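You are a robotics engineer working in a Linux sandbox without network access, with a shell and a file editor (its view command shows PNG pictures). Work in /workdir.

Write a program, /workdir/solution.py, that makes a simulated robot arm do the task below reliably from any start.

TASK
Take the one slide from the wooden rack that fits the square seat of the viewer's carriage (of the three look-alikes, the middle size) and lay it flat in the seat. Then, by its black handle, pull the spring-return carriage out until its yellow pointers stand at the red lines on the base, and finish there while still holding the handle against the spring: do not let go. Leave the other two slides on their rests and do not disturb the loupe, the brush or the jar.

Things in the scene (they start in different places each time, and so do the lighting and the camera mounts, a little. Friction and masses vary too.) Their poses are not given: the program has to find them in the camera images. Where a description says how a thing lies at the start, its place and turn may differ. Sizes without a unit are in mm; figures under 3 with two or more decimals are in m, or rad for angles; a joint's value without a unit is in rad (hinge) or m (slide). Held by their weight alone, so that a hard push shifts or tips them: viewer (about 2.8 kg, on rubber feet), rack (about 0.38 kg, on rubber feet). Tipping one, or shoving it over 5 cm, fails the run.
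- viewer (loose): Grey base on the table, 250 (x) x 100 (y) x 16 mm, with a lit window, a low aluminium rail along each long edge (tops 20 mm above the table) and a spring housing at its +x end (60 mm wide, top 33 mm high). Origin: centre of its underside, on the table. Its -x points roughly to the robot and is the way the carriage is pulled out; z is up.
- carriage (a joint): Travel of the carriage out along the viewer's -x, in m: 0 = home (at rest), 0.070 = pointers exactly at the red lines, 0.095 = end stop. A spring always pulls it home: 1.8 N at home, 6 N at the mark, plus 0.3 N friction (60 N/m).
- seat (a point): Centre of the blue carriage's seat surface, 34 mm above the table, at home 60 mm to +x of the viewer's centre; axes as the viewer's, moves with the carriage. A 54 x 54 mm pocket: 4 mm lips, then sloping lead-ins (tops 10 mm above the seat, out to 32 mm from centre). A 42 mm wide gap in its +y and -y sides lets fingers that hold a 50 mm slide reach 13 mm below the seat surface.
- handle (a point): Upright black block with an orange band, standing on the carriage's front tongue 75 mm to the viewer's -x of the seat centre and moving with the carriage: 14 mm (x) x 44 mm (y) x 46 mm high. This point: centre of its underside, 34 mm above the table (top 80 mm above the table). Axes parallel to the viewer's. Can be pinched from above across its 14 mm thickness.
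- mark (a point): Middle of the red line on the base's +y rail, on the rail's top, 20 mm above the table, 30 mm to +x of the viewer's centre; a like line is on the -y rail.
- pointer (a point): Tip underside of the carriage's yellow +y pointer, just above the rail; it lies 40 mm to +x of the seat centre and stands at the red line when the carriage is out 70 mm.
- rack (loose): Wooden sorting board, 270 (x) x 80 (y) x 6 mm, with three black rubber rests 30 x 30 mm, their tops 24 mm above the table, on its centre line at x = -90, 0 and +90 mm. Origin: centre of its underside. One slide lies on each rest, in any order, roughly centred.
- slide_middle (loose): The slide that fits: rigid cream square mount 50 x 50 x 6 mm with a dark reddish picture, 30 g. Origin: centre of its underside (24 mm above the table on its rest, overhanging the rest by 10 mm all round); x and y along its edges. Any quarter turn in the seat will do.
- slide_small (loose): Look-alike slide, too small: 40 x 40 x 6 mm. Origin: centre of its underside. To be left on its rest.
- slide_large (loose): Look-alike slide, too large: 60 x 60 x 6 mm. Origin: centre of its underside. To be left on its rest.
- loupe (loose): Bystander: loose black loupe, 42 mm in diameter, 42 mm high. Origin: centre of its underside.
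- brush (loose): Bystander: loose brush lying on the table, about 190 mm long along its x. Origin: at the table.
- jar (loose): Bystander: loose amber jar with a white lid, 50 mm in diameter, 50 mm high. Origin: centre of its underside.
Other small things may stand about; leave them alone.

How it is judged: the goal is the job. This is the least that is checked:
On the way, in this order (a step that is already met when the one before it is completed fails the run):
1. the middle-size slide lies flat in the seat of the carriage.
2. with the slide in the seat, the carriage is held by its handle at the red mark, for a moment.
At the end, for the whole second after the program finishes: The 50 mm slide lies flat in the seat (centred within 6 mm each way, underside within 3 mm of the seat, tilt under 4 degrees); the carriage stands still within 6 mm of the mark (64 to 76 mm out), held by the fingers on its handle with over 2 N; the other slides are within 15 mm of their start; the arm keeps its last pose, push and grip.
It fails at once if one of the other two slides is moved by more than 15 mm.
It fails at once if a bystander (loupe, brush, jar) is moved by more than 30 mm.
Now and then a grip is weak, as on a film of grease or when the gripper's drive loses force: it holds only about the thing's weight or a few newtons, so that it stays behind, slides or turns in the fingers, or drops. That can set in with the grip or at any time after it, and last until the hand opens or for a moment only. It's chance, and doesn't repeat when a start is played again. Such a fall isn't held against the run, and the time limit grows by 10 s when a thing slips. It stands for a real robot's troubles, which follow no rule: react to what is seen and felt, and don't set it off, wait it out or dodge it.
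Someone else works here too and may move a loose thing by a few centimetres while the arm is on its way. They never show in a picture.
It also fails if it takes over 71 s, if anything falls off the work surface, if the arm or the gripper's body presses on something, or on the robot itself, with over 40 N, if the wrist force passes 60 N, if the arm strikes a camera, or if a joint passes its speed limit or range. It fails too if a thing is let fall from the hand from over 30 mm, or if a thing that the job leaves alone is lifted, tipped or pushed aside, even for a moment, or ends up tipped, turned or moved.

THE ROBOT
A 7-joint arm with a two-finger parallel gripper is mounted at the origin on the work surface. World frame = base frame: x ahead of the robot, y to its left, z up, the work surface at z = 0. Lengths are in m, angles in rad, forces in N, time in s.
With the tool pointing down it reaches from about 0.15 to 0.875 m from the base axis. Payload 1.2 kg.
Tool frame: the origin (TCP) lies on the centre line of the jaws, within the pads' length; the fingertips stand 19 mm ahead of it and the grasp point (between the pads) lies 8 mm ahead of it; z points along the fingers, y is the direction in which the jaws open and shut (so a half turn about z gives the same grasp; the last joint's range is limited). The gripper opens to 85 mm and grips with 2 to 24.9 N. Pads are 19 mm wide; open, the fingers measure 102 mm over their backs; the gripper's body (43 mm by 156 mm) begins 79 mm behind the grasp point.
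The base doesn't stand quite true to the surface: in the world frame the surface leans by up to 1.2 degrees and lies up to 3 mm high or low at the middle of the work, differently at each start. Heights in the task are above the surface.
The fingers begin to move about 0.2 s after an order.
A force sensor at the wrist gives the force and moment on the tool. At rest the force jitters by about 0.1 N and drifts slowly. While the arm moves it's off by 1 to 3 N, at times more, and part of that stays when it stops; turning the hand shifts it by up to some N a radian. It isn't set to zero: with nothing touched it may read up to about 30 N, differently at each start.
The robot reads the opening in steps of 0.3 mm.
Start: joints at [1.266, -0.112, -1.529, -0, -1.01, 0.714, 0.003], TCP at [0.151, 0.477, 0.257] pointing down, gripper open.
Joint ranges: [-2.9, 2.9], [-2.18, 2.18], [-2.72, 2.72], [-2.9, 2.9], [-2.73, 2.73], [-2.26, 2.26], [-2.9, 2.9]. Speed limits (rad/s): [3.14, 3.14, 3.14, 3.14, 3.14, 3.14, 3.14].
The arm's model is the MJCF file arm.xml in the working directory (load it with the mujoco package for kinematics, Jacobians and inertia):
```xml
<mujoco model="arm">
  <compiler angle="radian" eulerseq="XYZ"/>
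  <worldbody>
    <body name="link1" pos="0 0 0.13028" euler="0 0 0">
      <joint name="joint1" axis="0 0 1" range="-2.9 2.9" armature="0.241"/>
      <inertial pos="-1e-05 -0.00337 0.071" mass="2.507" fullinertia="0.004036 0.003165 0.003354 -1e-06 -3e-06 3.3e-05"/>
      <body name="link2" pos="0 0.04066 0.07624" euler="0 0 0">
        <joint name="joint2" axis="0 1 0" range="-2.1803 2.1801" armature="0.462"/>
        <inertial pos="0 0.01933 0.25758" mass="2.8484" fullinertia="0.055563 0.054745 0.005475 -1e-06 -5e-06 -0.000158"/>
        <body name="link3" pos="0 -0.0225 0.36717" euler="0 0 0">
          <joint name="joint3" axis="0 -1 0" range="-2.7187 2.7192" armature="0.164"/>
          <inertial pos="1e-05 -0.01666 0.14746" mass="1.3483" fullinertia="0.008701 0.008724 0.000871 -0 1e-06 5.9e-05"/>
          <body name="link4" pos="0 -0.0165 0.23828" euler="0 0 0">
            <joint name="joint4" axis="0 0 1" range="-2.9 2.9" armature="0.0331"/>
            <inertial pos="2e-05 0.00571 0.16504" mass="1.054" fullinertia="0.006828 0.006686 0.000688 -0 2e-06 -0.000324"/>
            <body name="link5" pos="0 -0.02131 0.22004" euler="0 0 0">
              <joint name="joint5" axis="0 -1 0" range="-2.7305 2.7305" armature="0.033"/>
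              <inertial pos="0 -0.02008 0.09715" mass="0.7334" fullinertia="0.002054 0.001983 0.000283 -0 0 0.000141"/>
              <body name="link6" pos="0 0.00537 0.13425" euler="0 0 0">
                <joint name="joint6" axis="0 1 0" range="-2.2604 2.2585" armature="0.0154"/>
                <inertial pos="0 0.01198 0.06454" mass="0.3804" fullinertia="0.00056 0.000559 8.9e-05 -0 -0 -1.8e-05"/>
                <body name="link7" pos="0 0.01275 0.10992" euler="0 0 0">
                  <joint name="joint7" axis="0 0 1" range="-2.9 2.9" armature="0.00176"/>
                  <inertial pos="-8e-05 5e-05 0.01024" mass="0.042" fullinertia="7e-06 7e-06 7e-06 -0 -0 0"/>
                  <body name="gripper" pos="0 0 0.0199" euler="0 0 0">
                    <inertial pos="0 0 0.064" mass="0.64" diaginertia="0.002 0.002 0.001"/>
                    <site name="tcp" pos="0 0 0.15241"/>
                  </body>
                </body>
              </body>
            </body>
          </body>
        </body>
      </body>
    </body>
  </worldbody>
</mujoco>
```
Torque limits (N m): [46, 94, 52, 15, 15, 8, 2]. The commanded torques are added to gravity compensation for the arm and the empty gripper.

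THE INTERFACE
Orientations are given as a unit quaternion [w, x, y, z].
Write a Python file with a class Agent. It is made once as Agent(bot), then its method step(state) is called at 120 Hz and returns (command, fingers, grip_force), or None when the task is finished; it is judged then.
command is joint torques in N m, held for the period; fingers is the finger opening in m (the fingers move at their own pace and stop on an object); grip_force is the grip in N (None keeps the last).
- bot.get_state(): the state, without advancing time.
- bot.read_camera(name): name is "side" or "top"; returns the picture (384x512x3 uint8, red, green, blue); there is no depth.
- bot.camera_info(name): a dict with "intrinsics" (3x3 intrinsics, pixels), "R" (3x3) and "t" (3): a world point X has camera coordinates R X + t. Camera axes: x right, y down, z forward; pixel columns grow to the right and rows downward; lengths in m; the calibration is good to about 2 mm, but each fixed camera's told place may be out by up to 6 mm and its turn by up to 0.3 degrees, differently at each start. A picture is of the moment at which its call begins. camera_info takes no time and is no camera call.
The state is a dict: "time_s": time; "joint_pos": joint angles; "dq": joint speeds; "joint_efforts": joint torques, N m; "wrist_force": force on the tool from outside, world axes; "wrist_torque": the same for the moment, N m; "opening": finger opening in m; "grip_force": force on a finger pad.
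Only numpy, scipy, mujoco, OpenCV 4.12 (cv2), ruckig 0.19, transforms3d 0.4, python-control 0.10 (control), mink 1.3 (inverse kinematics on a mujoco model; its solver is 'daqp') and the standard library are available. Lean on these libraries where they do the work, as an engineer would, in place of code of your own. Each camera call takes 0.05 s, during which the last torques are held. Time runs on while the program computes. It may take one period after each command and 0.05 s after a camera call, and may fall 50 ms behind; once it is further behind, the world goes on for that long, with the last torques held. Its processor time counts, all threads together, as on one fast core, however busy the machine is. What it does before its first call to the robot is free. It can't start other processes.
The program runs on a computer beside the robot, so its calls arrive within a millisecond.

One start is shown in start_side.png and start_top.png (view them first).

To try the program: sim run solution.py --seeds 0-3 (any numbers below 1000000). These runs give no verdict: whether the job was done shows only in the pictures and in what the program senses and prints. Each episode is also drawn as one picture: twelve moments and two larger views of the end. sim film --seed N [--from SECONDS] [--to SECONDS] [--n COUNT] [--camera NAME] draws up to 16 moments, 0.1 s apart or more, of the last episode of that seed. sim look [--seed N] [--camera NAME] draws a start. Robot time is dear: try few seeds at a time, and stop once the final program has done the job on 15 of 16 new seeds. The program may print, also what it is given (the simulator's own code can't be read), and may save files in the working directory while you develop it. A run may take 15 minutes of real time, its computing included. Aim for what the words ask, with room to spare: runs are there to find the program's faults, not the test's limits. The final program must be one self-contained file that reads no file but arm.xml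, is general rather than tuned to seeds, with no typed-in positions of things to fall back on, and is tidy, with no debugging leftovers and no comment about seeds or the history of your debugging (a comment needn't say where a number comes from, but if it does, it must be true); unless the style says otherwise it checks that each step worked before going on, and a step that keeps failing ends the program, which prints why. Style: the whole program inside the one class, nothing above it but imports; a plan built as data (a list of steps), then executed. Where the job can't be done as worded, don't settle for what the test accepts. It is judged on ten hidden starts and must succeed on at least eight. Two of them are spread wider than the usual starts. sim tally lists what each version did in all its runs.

View /workdir/start_side.png

View /workdir/start_top.png

```bash
cd /workdir; ls -la; sim --help; sim run --help; sim look --help; sim film --help; nproc; python -V
```

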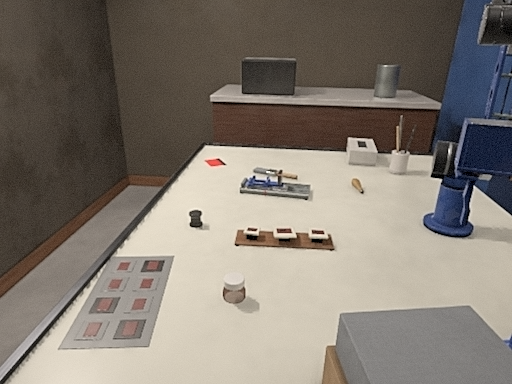

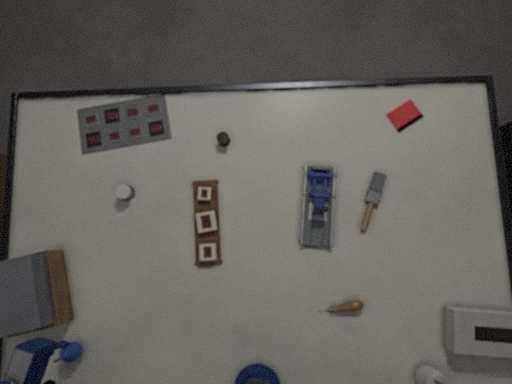

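```text
total 576
drwxr-xr-x  3 agent agent   4096 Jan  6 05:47 .
drwxr-xr-x 23 root  root    4096 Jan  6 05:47 ..
-rw-r--r--  1 agent agent   2393 Jan  1  1970 arm.xml
drwxr-xr-x  2 agent agent   4096 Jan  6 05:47 pics
-rw-r--r--  1 agent agent 292398 Jan  1  1970 start_side.png
-rw-r--r--  1 agent agent 278390 Jan  1  1970 start_top.png
usage: sim [-h] {run,look,film,tally} ...

positional arguments:
  {run,look,film,tally}

options:
  -h, --help            show this help message and exit
usage: sim run [-h] [--seeds SEEDS] [--film] program

positional arguments:
  program

options:
  -h, --help     show this help message and exit
  --seeds SEEDS
  --film
usage: sim look [-h] [--seed SEED] [--camera CAMERA]

options:
  -h, --help       show this help message and exit
  --seed SEED
  --camera CAMERA
usage: sim film [-h] [--seed SEED] [--from START] [--to STOP] [--n N]
                [--camera CAMERA]

options:
  -h, --help       show this help message and exit
  --seed SEED
  --from START
  --to STOP
  --n N
  --camera CAMERA
4
Python 3.13.15
```

```bash
cd /workdir; for s in 0 1 2 3; do sim look --seed $s; done; ls pics; sim tally
```

```bash
cd /workdir; python -c "
import cv2
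a=cv2.imread('start_top.png')[150:280,170:400]; b=cv2.imread('start_side.png')[155:265,170:400]
import numpy as np
cv2.imwrite('z.png',np.vstack([cv2.resize(cv2.convertScaleAbs(a,alpha=1.8),None,fx=5,fy=5,interpolation=cv2.INTER_CUBIC),cv2.resize(b,None,fx=5,fy=5,interpolation=cv2.INTER_CUBIC)]))"
```

View /workdir/z.png

```text
picture: /workdir/pics/look_1.png
picture: /workdir/pics/look_2.png
picture: /workdir/pics/look_3.png
picture: /workdir/pics/look_4.png
look_1.png
look_2.png
look_3.png
look_4.png
no runs yet
```

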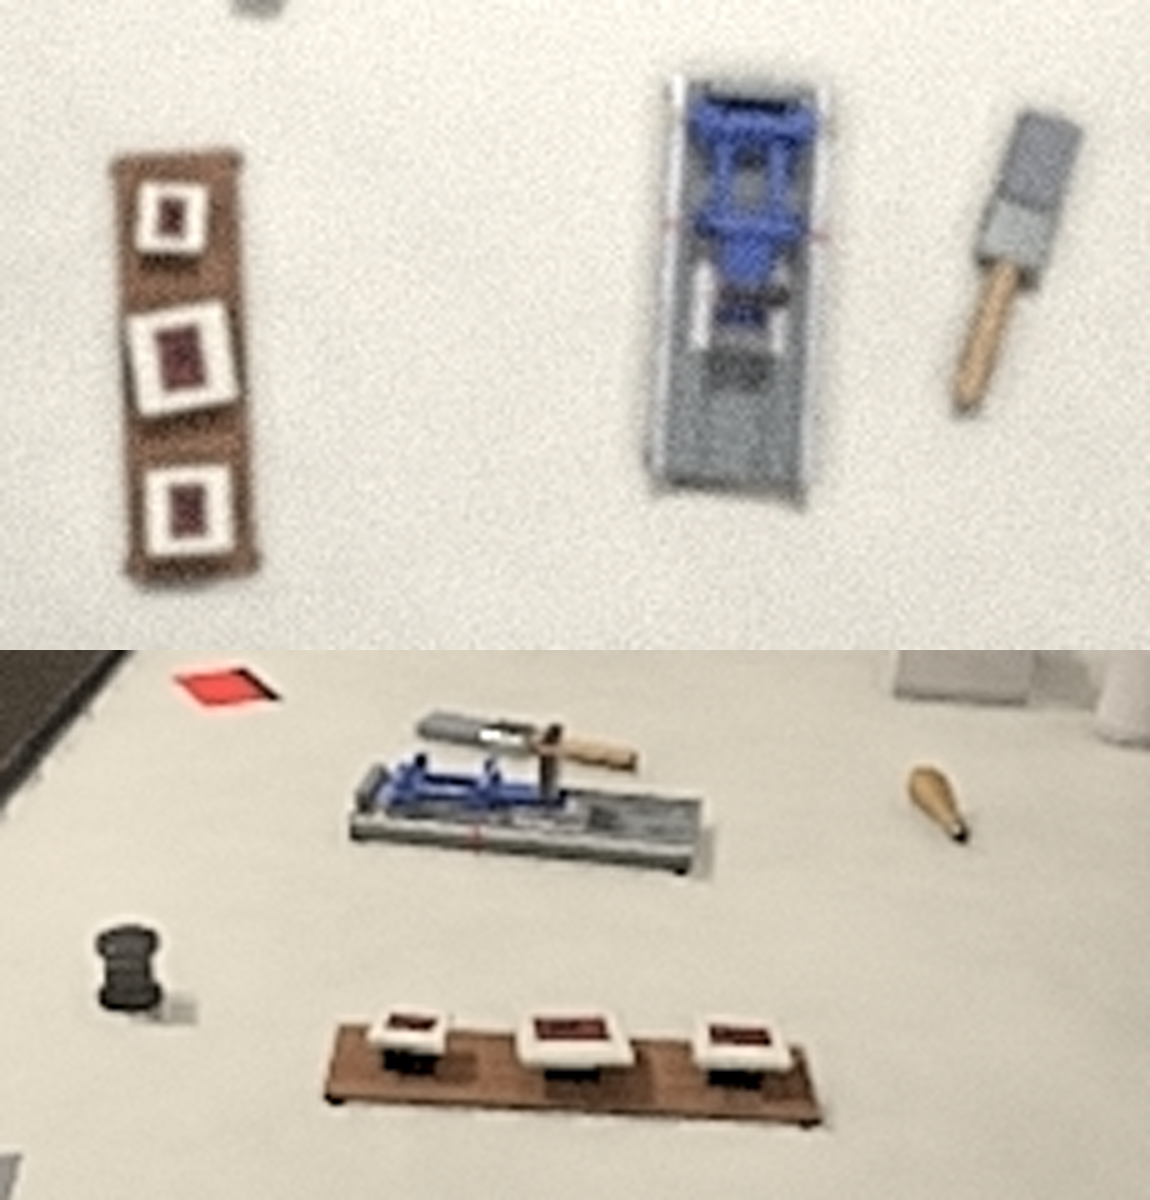

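View /workdir/pics/look_1.png

View /workdir/pics/look_2.png

View /workdir/pics/look_3.png

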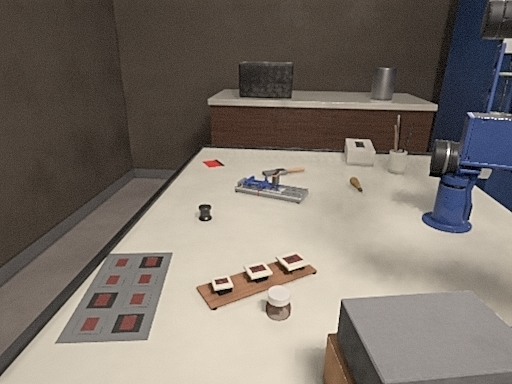

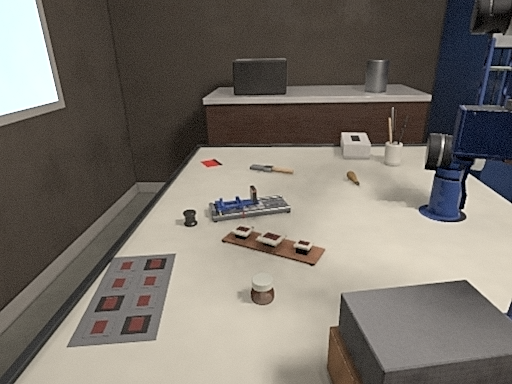

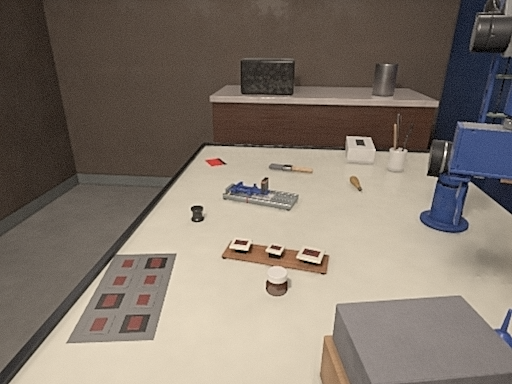

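```bash
cd /workdir; mkdir -p data; cat > cap.py <<'E'
import numpy as np, pickle, glob
class Agent:
    def __init__(s,bot):
        s.bot=bot; s.n=0; s.d={'top':[],'side':[]}
        s.d['info']={c:bot.camera_info(c) for c in('top','side')}
        st=bot.get_state(); s.q=np.array(st['joint_pos']); print(st, s.d['info'])
    def step(s,st):
        s.n+=1
        if s.n%2==0:
            c='top' if s.n%4 else 'side'
            s.d[c].append(s.bot.read_camera(c))
        if s.n>=16:
            print(st)
            pickle.dump(s.d,open('data/cap%02d.pkl'%len(glob.glob('data/cap*')),'wb')); return None
        return np.zeros(7),0.085,10
E
time sim run cap.py --seeds 0-7; ls data pics
```

```text
seed 0: ran (1.82 s)
  peaks (forces smoothed over 0.04 s; joint_speed as a share of its limit): {'wrist_N': 0.7, 'joint_speed': 0.05}
  printed:
    {'time_s': 0.0, 'joint_pos': array([ 1.26861047, -0.10793334, -1.53374805,  0.00284103, -1.01554651,
            0.71230253,  0.00358456]), 'dq': array([-2.39976852e-03, -9.95092347e-04, -1.98508677e-03, -7.50487787e-05,
            1.10194571e-03,  3.67866894e-03,  3.67245833e-04]), 'joint_efforts': array([-4.49143710e-02, -1.30516044e+01,  1.52906744e+01, -2.85711264e-01,
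            1.24382510e+00,  5.98927019e-02,  6.99359303e-03]), 'wrist_force': array([  7.47341036,  14.56174038, -24.40353505]), 'wrist_torque': array([ 0.63260204, -0.06596961,  0.15168737]), 'grip_force': 0.0, 'opening': 0.084688} {'top': {'intrinsics': array([[371.83121975,   0.        , 254.98422131],
           [  0.        , 371.83121975, 189.02546002],
           [  0.        ,   0.        ,   1.        ]]), 'R': array([[-0.00733475, -0.9999313 , -0.0091426 ],
           [-0.99217762,  0.00841667, -0.12455009],
           [ 0.12461849,  0.00815754, -0.9921712 ]]), 't': array([-0.02283883,  0.58226005,  1.1242896 ])}, 'side': {'intrinsics': array([[360.14960882,   0.        , 257.08391176],
           [  0.        , 360.14960882, 193.95643312],
           [  0.        ,   0.        ,   1.        ]]), 'R': array([[-0.99616082, -0.08562646,  0.01821368],
           [-0.04985805,  0.38391435, -0.92202166],
           [ 0.07195696, -0.91938995, -0.3867096 ]]), 't': array([0.57655758, 0.08706345, 1.10257482])}}
    {'time_s': 0.475, 'joint_pos': array([ 1.26906442, -0.10789727, -1.53382627,  0.00287332, -1.01547535,
            0.71108277,  0.00354618]), 'dq': array([ 0.00333399,  0.00085835,  0.00119194, -0.00031882, -0.00034437,
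           -0.0018789 , -0.00302356]), 'joint_efforts': array([-2.80746098e-02, -1.32048646e+01,  1.53729630e+01, -2.81892138e-01,
            1.30863804e+00,  3.13329436e-02, -5.32312251e-03]), 'wrist_force': array([  7.40961613,  14.5157052 , -24.89612969]), 'wrist_torque': array([ 0.652249  , -0.06796897,  0.14455031]), 'grip_force': 0.0, 'opening': 0.084688}
seed 1: ran (1.82 s)
  peaks (forces smoothed over 0.04 s; joint_speed as a share of its limit): {'wrist_N': 0.66, 'joint_speed': 0.05}
  printed:
    {'time_s': 0.0, 'joint_pos': array([ 1.26840842, -0.10792844, -1.53371531,  0.00303694, -1.0155726 ,
            0.71417348,  0.00345863]), 'dq': array([-0.002052  , -0.0001079 ,  0.00256651,  0.00198385,  0.00141968,
            0.00186409,  0.0010398 ]), 'joint_efforts': array([-2.94153726e-01, -1.27662078e+01,  1.52835976e+01, -3.81380625e-01,
            1.28393617e+00,  2.22698649e-02,  6.85758106e-03]), 'wrist_force': array([  2.22314407, -13.74107078,  -6.28897556]), 'wrist_torque': array([ 0.02498431, -0.08119678,  0.16335154]), 'grip_force': 0.0, 'opening': 0.084688} {'top': {'intrinsics': array([[371.83121975,   0.        , 254.98422131],
           [  0.        , 371.83121975, 189.02546002],
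           [  0.        ,   0.        ,   1.        ]]), 'R': array([[-2.00635472e-02, -9.99796779e-01, -1.96318643e-03],
           [-9.92857261e-01,  2.01551924e-02, -1.17593483e-01],
           [ 1.17609154e-01, -4.10178508e-04, -9.93059877e-01]]), 't': array([-5.96408238e-04,  5.78732228e-01,  1.14844667e+00])}, 'side': {'intrinsics': array([[360.14960882,   0.        , 257.08391176],
           [  0.        , 360.14960882, 193.95643312],
           [  0.        ,   0.        ,   1.        ]]), 'R': array([[-0.99786777, -0.06515961, -0.00376015],
           [-0.02161548,  0.38428511, -0.92296139],
           [ 0.06158478, -0.92091214, -0.38487419]]), 't': array([0.57616287, 0.06530048, 1.12662479])}}
    {'time_s': 0.475, 'joint_pos': array([ 1.26919411, -0.10786449, -1.53378641,  0.00302779, -1.01572862,
            0.71170512,  0.00339015]), 'dq': array([-2.20218722e-04,  8.81709496e-04,  8.13903041e-04,  5.00494143e-04,
           -2.95549600e-04, -8.08190367e-06, -1.76010488e-04]), 'joint_efforts': array([-2.19847565e-01, -1.28421733e+01,  1.53818443e+01, -3.22321899e-01,
            1.35975641e+00,  1.15179687e-02, -1.05637809e-02]), 'wrist_force': array([  2.36258797, -13.45564477,  -6.47906763]), 'wrist_torque': array([ 0.02000723, -0.0830633 ,  0.15407184]), 'grip_force': 0.0, 'opening': 0.084688}
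seed 2: ran (1.82 s)
  peaks (forces smoothed over 0.04 s; joint_speed as a share of its limit): {'wrist_N': 0.73, 'joint_speed': 0.05}
  printed:
    {'time_s': 0.0, 'joint_pos': array([ 1.2653782 , -0.10792859, -1.5337679 ,  0.00286841, -1.01553901,
            0.71136097,  0.00343344]), 'dq': array([ 0.00146975,  0.00084144,  0.00142236, -0.00181958,  0.00110802,
            0.00065413,  0.00031151]), 'joint_efforts': array([-3.01422324e-03, -1.31112066e+01,  1.52892658e+01, -2.86869075e-01,
            1.23913651e+00,  7.35638690e-02, -1.21742810e-03]), 'wrist_force': array([ -0.55699876,  -5.35218064, -20.90491402]), 'wrist_torque': array([-0.08413442, -0.29095642,  0.07491016]), 'grip_force': 0.0, 'opening': 0.084688} {'top': {'intrinsics': array([[371.83121975,   0.        , 254.98422131],
           [  0.        , 371.83121975, 189.02546002],
           [  0.        ,   0.        ,   1.        ]]), 'R': array([[ 0.01444644, -0.99981208,  0.01292665],
           [-0.99100841, -0.01603667, -0.13283508],
           [ 0.13301741, -0.01089143, -0.99105386]]), 't': array([-0.03477523,  0.58345672,  1.14293364])}, 'side': {'intrinsics': array([[360.14960882,   0.        , 257.08391176],
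           [  0.        , 360.14960882, 193.95643312],
           [  0.        ,   0.        ,   1.        ]]), 'R': array([[-9.95616803e-01, -9.35233052e-02, -7.56797188e-04],
           [-3.74984372e-02,  4.06582211e-01, -9.12844331e-01],
           [ 8.56799192e-02, -9.08814776e-01, -4.08307059e-01]]), 't': array([0.58925512, 0.07869468, 1.12560339])}}
    {'time_s': 0.475, 'joint_pos': array([ 1.26536941, -0.10788277, -1.53383131,  0.00288032, -1.01538445,
            0.71099747,  0.00343156]), 'dq': array([-4.02655467e-04,  4.60079323e-04, -1.23162870e-03, -3.80103645e-05,
           -4.06989473e-04, -3.22670251e-04,  8.42011310e-04]), 'joint_efforts': array([ 8.32625002e-03, -1.32683350e+01,  1.53565435e+01, -2.63011800e-01,
            1.29065708e+00,  4.69805889e-02,  3.27884453e-03]), 'wrist_force': array([ -0.25406954,  -4.86180237, -21.14080465]), 'wrist_torque': array([-0.05363661, -0.29404262,  0.06871029]), 'grip_force': 0.0, 'opening': 0.084688}
seed 3: ran (1.82 s)
  peaks (forces smoothed over 0.04 s; joint_speed as a share of its limit): {'wrist_N': 0.75, 'joint_speed': 0.05}
  printed:
    {'time_s': 0.0, 'joint_pos': array([ 1.26349551, -0.10791745, -1.53377446,  0.00267126, -1.01556045,
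            0.71105008,  0.00333653]), 'dq': array([ 2.24821130e-04,  1.31209239e-03, -4.85376706e-04, -1.23473217e-03,
           -4.32970951e-05, -1.87521068e-03, -2.73359646e-06]), 'joint_efforts': array([ 2.41087204e-01, -1.30667421e+01,  1.52843617e+01, -2.40624170e-01,
            1.25718859e+00,  7.57005488e-02,  8.53408856e-03]), 'wrist_force': array([ 6.83033559, -0.10716038,  0.48220256]), 'wrist_torque': array([-0.00812908, -0.08916884,  0.04325703]), 'grip_force': 0.0, 'opening': 0.084688} {'top': {'intrinsics': array([[371.83121975,   0.        , 254.98422131],
           [  0.        , 371.83121975, 189.02546002],
           [  0.        ,   0.        ,   1.        ]]), 'R': array([[ 0.0235248 , -0.99963771, -0.01307772],
           [-0.99260848, -0.0217975 , -0.11938709],
           [ 0.11905877,  0.01578961, -0.99276165]]), 't': array([-0.01400472,  0.56056261,  1.14894711])}, 'side': {'intrinsics': array([[360.14960882,   0.        , 257.08391176],
           [  0.        , 360.14960882, 193.95643312],
           [  0.        ,   0.        ,   1.        ]]), 'R': array([[-0.99653905, -0.08236016, -0.01125751],
           [-0.0188641 ,  0.35595891, -0.93431119],
           [ 0.08095723, -0.93086522, -0.3562806 ]]), 't': array([0.55995061, 0.08544267, 1.11774387])}}
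    {'time_s': 0.475, 'joint_pos': array([ 1.26311011, -0.10786536, -1.53383281,  0.00283087, -1.01559063,
            0.71104282,  0.00333029]), 'dq': array([ 0.00090119,  0.00136587,  0.00038458, -0.00107807,  0.00078769,
            0.00044199, -0.00108602]), 'joint_efforts': array([ 2.35896227e-01, -1.32114124e+01,  1.53653165e+01, -2.15068971e-01,
            1.29543187e+00,  2.70796607e-02, -6.22946135e-03]), 'wrist_force': array([ 6.50095826, -0.39520427,  0.14109271]), 'wrist_torque': array([ 0.01041852, -0.06812658,  0.05135156]), 'grip_force': 0.0, 'opening': 0.084688}
seed 4: ran (1.82 s)
  peaks (forces smoothed over 0.04 s; joint_speed as a share of its limit): {'wrist_N': 0.64, 'joint_speed': 0.05}
  printed:
    {'time_s': 0.0, 'joint_pos': array([ 1.26915372, -0.10792559, -1.53370316,  0.00305497, -1.01551171,
            0.71412889,  0.00298132]), 'dq': array([-7.21090594e-04, -1.06356510e-03, -1.10131916e-03,  4.23682446e-04,
            8.97216014e-04, -4.23667106e-04, -7.72071359e-06]), 'joint_efforts': array([-1.49855712e-01, -1.27672795e+01,  1.52725553e+01, -3.64726487e-01,
            1.27654356e+00,  2.88963164e-02, -3.07691900e-03]), 'wrist_force': array([-16.90878521,  -1.34171821,  -5.15632634]), 'wrist_torque': array([-0.0826984 ,  0.48729083,  0.19799187]), 'grip_force': 0.0, 'opening': 0.084688} {'top': {'intrinsics': array([[371.83121975,   0.        , 254.98422131],
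           [  0.        , 371.83121975, 189.02546002],
           [  0.        ,   0.        ,   1.        ]]), 'R': array([[ 0.01179409, -0.99987243, -0.01077121],
           [-0.99210701, -0.01035629, -0.12496569],
           [ 0.1248382 ,  0.01216005, -0.99210259]]), 't': array([-0.01398334,  0.58292   ,  1.15079775])}, 'side': {'intrinsics': array([[360.14960882,   0.        , 257.08391176],
           [  0.        , 360.14960882, 193.95643312],
           [  0.        ,   0.        ,   1.        ]]), 'R': array([[-0.99883861, -0.04454067,  0.01837264],
           [-0.03429876,  0.38951055, -0.92038314],
           [ 0.03383814, -0.91994438, -0.39058586]]), 't': array([0.55602348, 0.08899697, 1.12397027])}}
    {'time_s': 0.475, 'joint_pos': array([ 1.26899065, -0.10789782, -1.53379514,  0.00300582, -1.01571954,
            0.7113561 ,  0.00299582]), 'dq': array([-0.00083814, -0.00026457, -0.00099539,  0.00057268,  0.00077471,
            0.0014727 , -0.00024631]), 'joint_efforts': array([-1.54703104e-01, -1.28178897e+01,  1.53922107e+01, -2.97896612e-01,
            1.35504424e+00,  3.66547976e-03, -5.65791175e-03]), 'wrist_force': array([-16.68370334,  -1.16895962,  -5.40271185]), 'wrist_torque': array([-0.08990601,  0.48315785,  0.18692469]), 'grip_force': 0.0, 'opening': 0.084688}
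seed 5: ran (1.82 s)
  peaks (forces smoothed over 0.04 s; joint_speed as a share of its limit): {'wrist_N': 0.67, 'joint_speed': 0.05}
  printed:
    {'time_s': 0.0, 'joint_pos': array([ 1.26790341, -0.10793951, -1.53378026,  0.00282773, -1.01551781,
            0.71091705,  0.00357805]), 'dq': array([-0.00118431, -0.00212116,  0.00071426, -0.00011748,  0.00101988,
           -0.00335115, -0.00139681]), 'joint_efforts': array([-5.48604962e-02, -1.31527629e+01,  1.53008588e+01, -2.99227166e-01,
            1.23096898e+00,  8.12546026e-02,  1.01071608e-02]), 'wrist_force': array([  3.41450306, -17.15746344,  -3.32505077]), 'wrist_torque': array([-1.09922709, -0.08016499, -0.69434322]), 'grip_force': 0.0, 'opening': 0.084688} {'top': {'intrinsics': array([[371.83121975,   0.        , 254.98422131],
           [  0.        , 371.83121975, 189.02546002],
           [  0.        ,   0.        ,   1.        ]]), 'R': array([[-1.61362482e-02, -9.99869798e-01, -9.06771463e-05],
           [-9.92639982e-01,  1.60304570e-02, -1.20037039e-01],
           [ 1.20022863e-01, -1.84693769e-03, -9.92769410e-01]]), 't': array([-0.01479266,  0.57073452,  1.13632387])}, 'side': {'intrinsics': array([[360.14960882,   0.        , 257.08391176],
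           [  0.        , 360.14960882, 193.95643312],
           [  0.        ,   0.        ,   1.        ]]), 'R': array([[-0.99694074, -0.07373747, -0.02592185],
           [-0.00466955,  0.38724312, -0.92196582],
           [ 0.07802148, -0.91902424, -0.38640276]]), 't': array([0.57043513, 0.07903787, 1.11628763])}}
    {'time_s': 0.475, 'joint_pos': array([ 1.26907491, -0.10789551, -1.53386671,  0.00288088, -1.01535767,
            0.71097592,  0.00359665]), 'dq': array([ 0.00075975,  0.00045113, -0.00095945,  0.00073094, -0.0014792 ,
           -0.00209236,  0.00179186]), 'joint_efforts': array([-3.95752190e-02, -1.33084795e+01,  1.53610463e+01, -2.84902508e-01,
            1.29130520e+00,  4.36592483e-02,  8.11639685e-03]), 'wrist_force': array([  3.47823516, -16.98824552,  -3.58214377]), 'wrist_torque': array([-1.09038373, -0.09341398, -0.69039073]), 'grip_force': 0.0, 'opening': 0.084688}
seed 6: ran (1.82 s)
  peaks (forces smoothed over 0.04 s; joint_speed as a share of its limit): {'wrist_N': 0.65, 'joint_speed': 0.05}
  printed:
    {'time_s': 0.0, 'joint_pos': array([ 1.26847668, -0.10793573, -1.53372424,  0.0028744 , -1.01558127,
            0.71395859,  0.00297117]), 'dq': array([ 0.0001412 , -0.00125078, -0.00075834,  0.00066316,  0.00044564,
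           -0.00056085,  0.00020486]), 'joint_efforts': array([-2.75058745e-01, -1.28566566e+01,  1.52730463e+01, -3.61543556e-01,
            1.25629253e+00,  3.52392326e-02,  1.54947660e-03]), 'wrist_force': array([-7.68289859, 19.31524696,  2.16649491]), 'wrist_torque': array([ 0.64264226,  0.27433976, -0.16598167]), 'grip_force': 0.0, 'opening': 0.084688} {'top': {'intrinsics': array([[371.83121975,   0.        , 254.98422131],
           [  0.        , 371.83121975, 189.02546002],
           [  0.        ,   0.        ,   1.        ]]), 'R': array([[ 1.27060182e-02, -9.99919062e-01, -6.53259787e-04],
           [-9.95425413e-01, -1.25870425e-02, -9.47091009e-02],
           [ 9.46932127e-02,  1.85364695e-03, -9.95504776e-01]]), 't': array([-0.03668047,  0.58519938,  1.15342792])}, 'side': {'intrinsics': array([[360.14960882,   0.        , 257.08391176],
           [  0.        , 360.14960882, 193.95643312],
           [  0.        ,   0.        ,   1.        ]]), 'R': array([[-0.99704046, -0.06761989,  0.03657686],
           [-0.05883503,  0.36489447, -0.92918807],
           [ 0.0494849 , -0.9285901 , -0.36779297]]), 't': array([0.55649942, 0.11905714, 1.11969328])}}
    {'time_s': 0.475, 'joint_pos': array([ 1.26909309, -0.10787158, -1.5337675 ,  0.00298213, -1.01562364,
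            0.71126862,  0.00292145]), 'dq': array([ 0.00145001,  0.00065009, -0.00162218,  0.00159798, -0.00105417,
           -0.00070307, -0.00032209]), 'joint_efforts': array([-1.98686879e-01, -1.29486327e+01,  1.53836887e+01, -3.13493746e-01,
            1.34058481e+00,  1.50980896e-02, -4.74216176e-03]), 'wrist_force': array([-7.69449799, 19.36273306,  1.56983087]), 'wrist_torque': array([ 0.64779799,  0.27379423, -0.14877844]), 'grip_force': 0.0, 'opening': 0.084688}
seed 7: ran (1.82 s)
  peaks (forces smoothed over 0.04 s; joint_speed as a share of its limit): {'wrist_N': 0.81, 'joint_speed': 0.05}
  printed:
    {'time_s': 0.0, 'joint_pos': array([ 1.26345783, -0.10793566, -1.53380059,  0.00292957, -1.01540455,
            0.7106556 ,  0.0032565 ]), 'dq': array([ 9.19304171e-05,  2.00739553e-04,  1.92801268e-03, -1.43278997e-03,
            9.40317037e-04,  9.04930758e-04, -8.99501841e-04]), 'joint_efforts': array([ 8.07713411e-02, -1.31783051e+01,  1.52911445e+01, -2.72768883e-01,
            1.23028040e+00,  8.42744069e-02,  7.58829488e-03]), 'wrist_force': array([  4.04699802, -13.57715517,   1.52695069]), 'wrist_torque': array([-0.33662145, -0.09565369, -0.00526697]), 'grip_force': 0.0, 'opening': 0.084688} {'top': {'intrinsics': array([[371.83121975,   0.        , 254.98422131],
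           [  0.        , 371.83121975, 189.02546002],
           [  0.        ,   0.        ,   1.        ]]), 'R': array([[ 0.02987003, -0.99914019, -0.02875185],
           [-0.98873948, -0.02531483, -0.14749035],
           [ 0.14663569,  0.03283363, -0.9886455 ]]), 't': array([-0.01972416,  0.57504258,  1.11840244])}, 'side': {'intrinsics': array([[360.14960882,   0.        , 257.08391176],
           [  0.        , 360.14960882, 193.95643312],
           [  0.        ,   0.        ,   1.        ]]), 'R': array([[-0.99694234, -0.06889839, -0.03686435],
           [ 0.00459808,  0.41922632, -0.90787012],
           [ 0.07800529, -0.90526367, -0.41762767]]), 't': array([0.56410641, 0.04093412, 1.10556608])}}
    {'time_s': 0.475, 'joint_pos': array([ 1.2631297 , -0.10788918, -1.53385652,  0.00285763, -1.01538976,
            0.71093278,  0.00327793]), 'dq': array([-0.00106737, -0.00222932,  0.0001448 ,  0.00168702, -0.00032589,
           -0.00022582,  0.00048301]), 'joint_efforts': array([ 7.60159365e-02, -1.33473558e+01,  1.53504795e+01, -2.55155595e-01,
            1.27935621e+00,  5.22863338e-02,  1.29102122e-02]), 'wrist_force': array([  3.98455461, -13.67815536,   1.603634  ]), 'wrist_torque': array([-0.36602348, -0.10518235, -0.01749347]), 'grip_force': 0.0, 'opening': 0.084688}
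seed 0 drawn, picture: /workdir/pics/film_8_0.png
seed 1 drawn, picture: /workdir/pics/film_8_1.png
seed 2 drawn, picture: /workdir/pics/film_8_2.png
seed 3 drawn, picture: /workdir/pics/film_8_3.png
seed 4 drawn, picture: /workdir/pics/film_8_4.png
seed 5 drawn, picture: /workdir/pics/film_8_5.png
seed 6 drawn, picture: /workdir/pics/film_8_6.png
seed 7 drawn, picture: /workdir/pics/film_8_7.png
8 run
data:
cap00.pkl
cap01.pkl
cap02.pkl
cap03.pkl
cap04.pkl
cap05.pkl
cap06.pkl
cap07.pkl

pics:
film_8_0.png
film_8_1.png
film_8_2.png
film_8_3.png
film_8_4.png
film_8_5.png
film_8_6.png
film_8_7.png
look_1.png
look_2.png
look_3.png
look_4.png

real	0m22.463s
user	0m0.056s
sys	0m0.001s
```

```bash
cd /workdir; cat > v.py <<'E'
import cv2,pickle,numpy as np
T=[];S=[]
for i in range(8):
    d=pickle.load(open(f'data/cap{i:02d}.pkl','rb'))
    t=np.mean(d['top'],0); s=np.mean(d['side'],0)
    print(i,np.median(t[150:300,100:400].reshape(-1,3),0),np.std(np.array(d['top'],float),0,ddof=1).mean(),np.std(np.array(d['side'],float),0,ddof=1).mean(), [(-d['info'][c]['R'].T@d['info'][c]['t']).round(3) for c in('top','side')])
    t=t*200/np.median(t[150:300,100:400])
    T.append(cv2.resize(t[130:310,110:400],None,fx=2.5,fy=2.5,interpolation=cv2.INTER_CUBIC))
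cv2.imwrite('z.png',np.vstack([np.hstack(T[i:i+2]) for i in range(0,8,2)])[...,::-1])
E
python v.py
```

View /workdir/z.png

View /workdir/pics/film_8_0.png

```text
0 [123.75 121.25 113.75] 3.2393981349843486 2.897372031086811 [array([ 0.42 , -0.02 ,  1.207]), array([0.469, 1.056, 0.484])]
1 [130.75 128.   119.25] 3.2469928923449967 3.0136290193131705 [array([ 0.44 , -0.012,  1.209]), array([0.507, 1.05 , 0.496])]
2 [130.   126.75 119.25] 3.178112456211311 2.928025387421694 [array([ 0.437, -0.037,  1.188]), array([0.499, 1.03 , 0.496])]
3 [128.5  125.   117.75] 3.2515272065081726 3.0689499433036227 [array([ 0.427, -0.013,  1.211]), array([0.493, 1.046, 0.532])]
4 [133.   129.75 121.5 ] 3.1792229541104895 3.0430568818629755 [array([ 0.474, -0.031,  1.204]), array([0.506, 1.034, 0.502])]
5 [130.5  128.75 121.25] 3.2639795457812903 2.821108825230968 [array([ 0.43 , -0.022,  1.197]), array([0.482, 1.037, 0.519])]
6 [136.   132.5  123.75] 3.2121439696329537 3.0746823927173548 [array([ 0.435, -0.022,  1.214]), array([0.52 , 1.024, 0.511])]
7 [126.5  123.   117.25] 3.0932663173615143 2.9096983964184386 [array([ 0.405, -0.042,  1.19 ]), array([0.476, 1.023, 0.52 ])]
[ WARN:0@0.957] global loadsave.cpp:1063 imwrite_ Unsupported depth image for selected encoder is fallbacked to CV_8U.
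```

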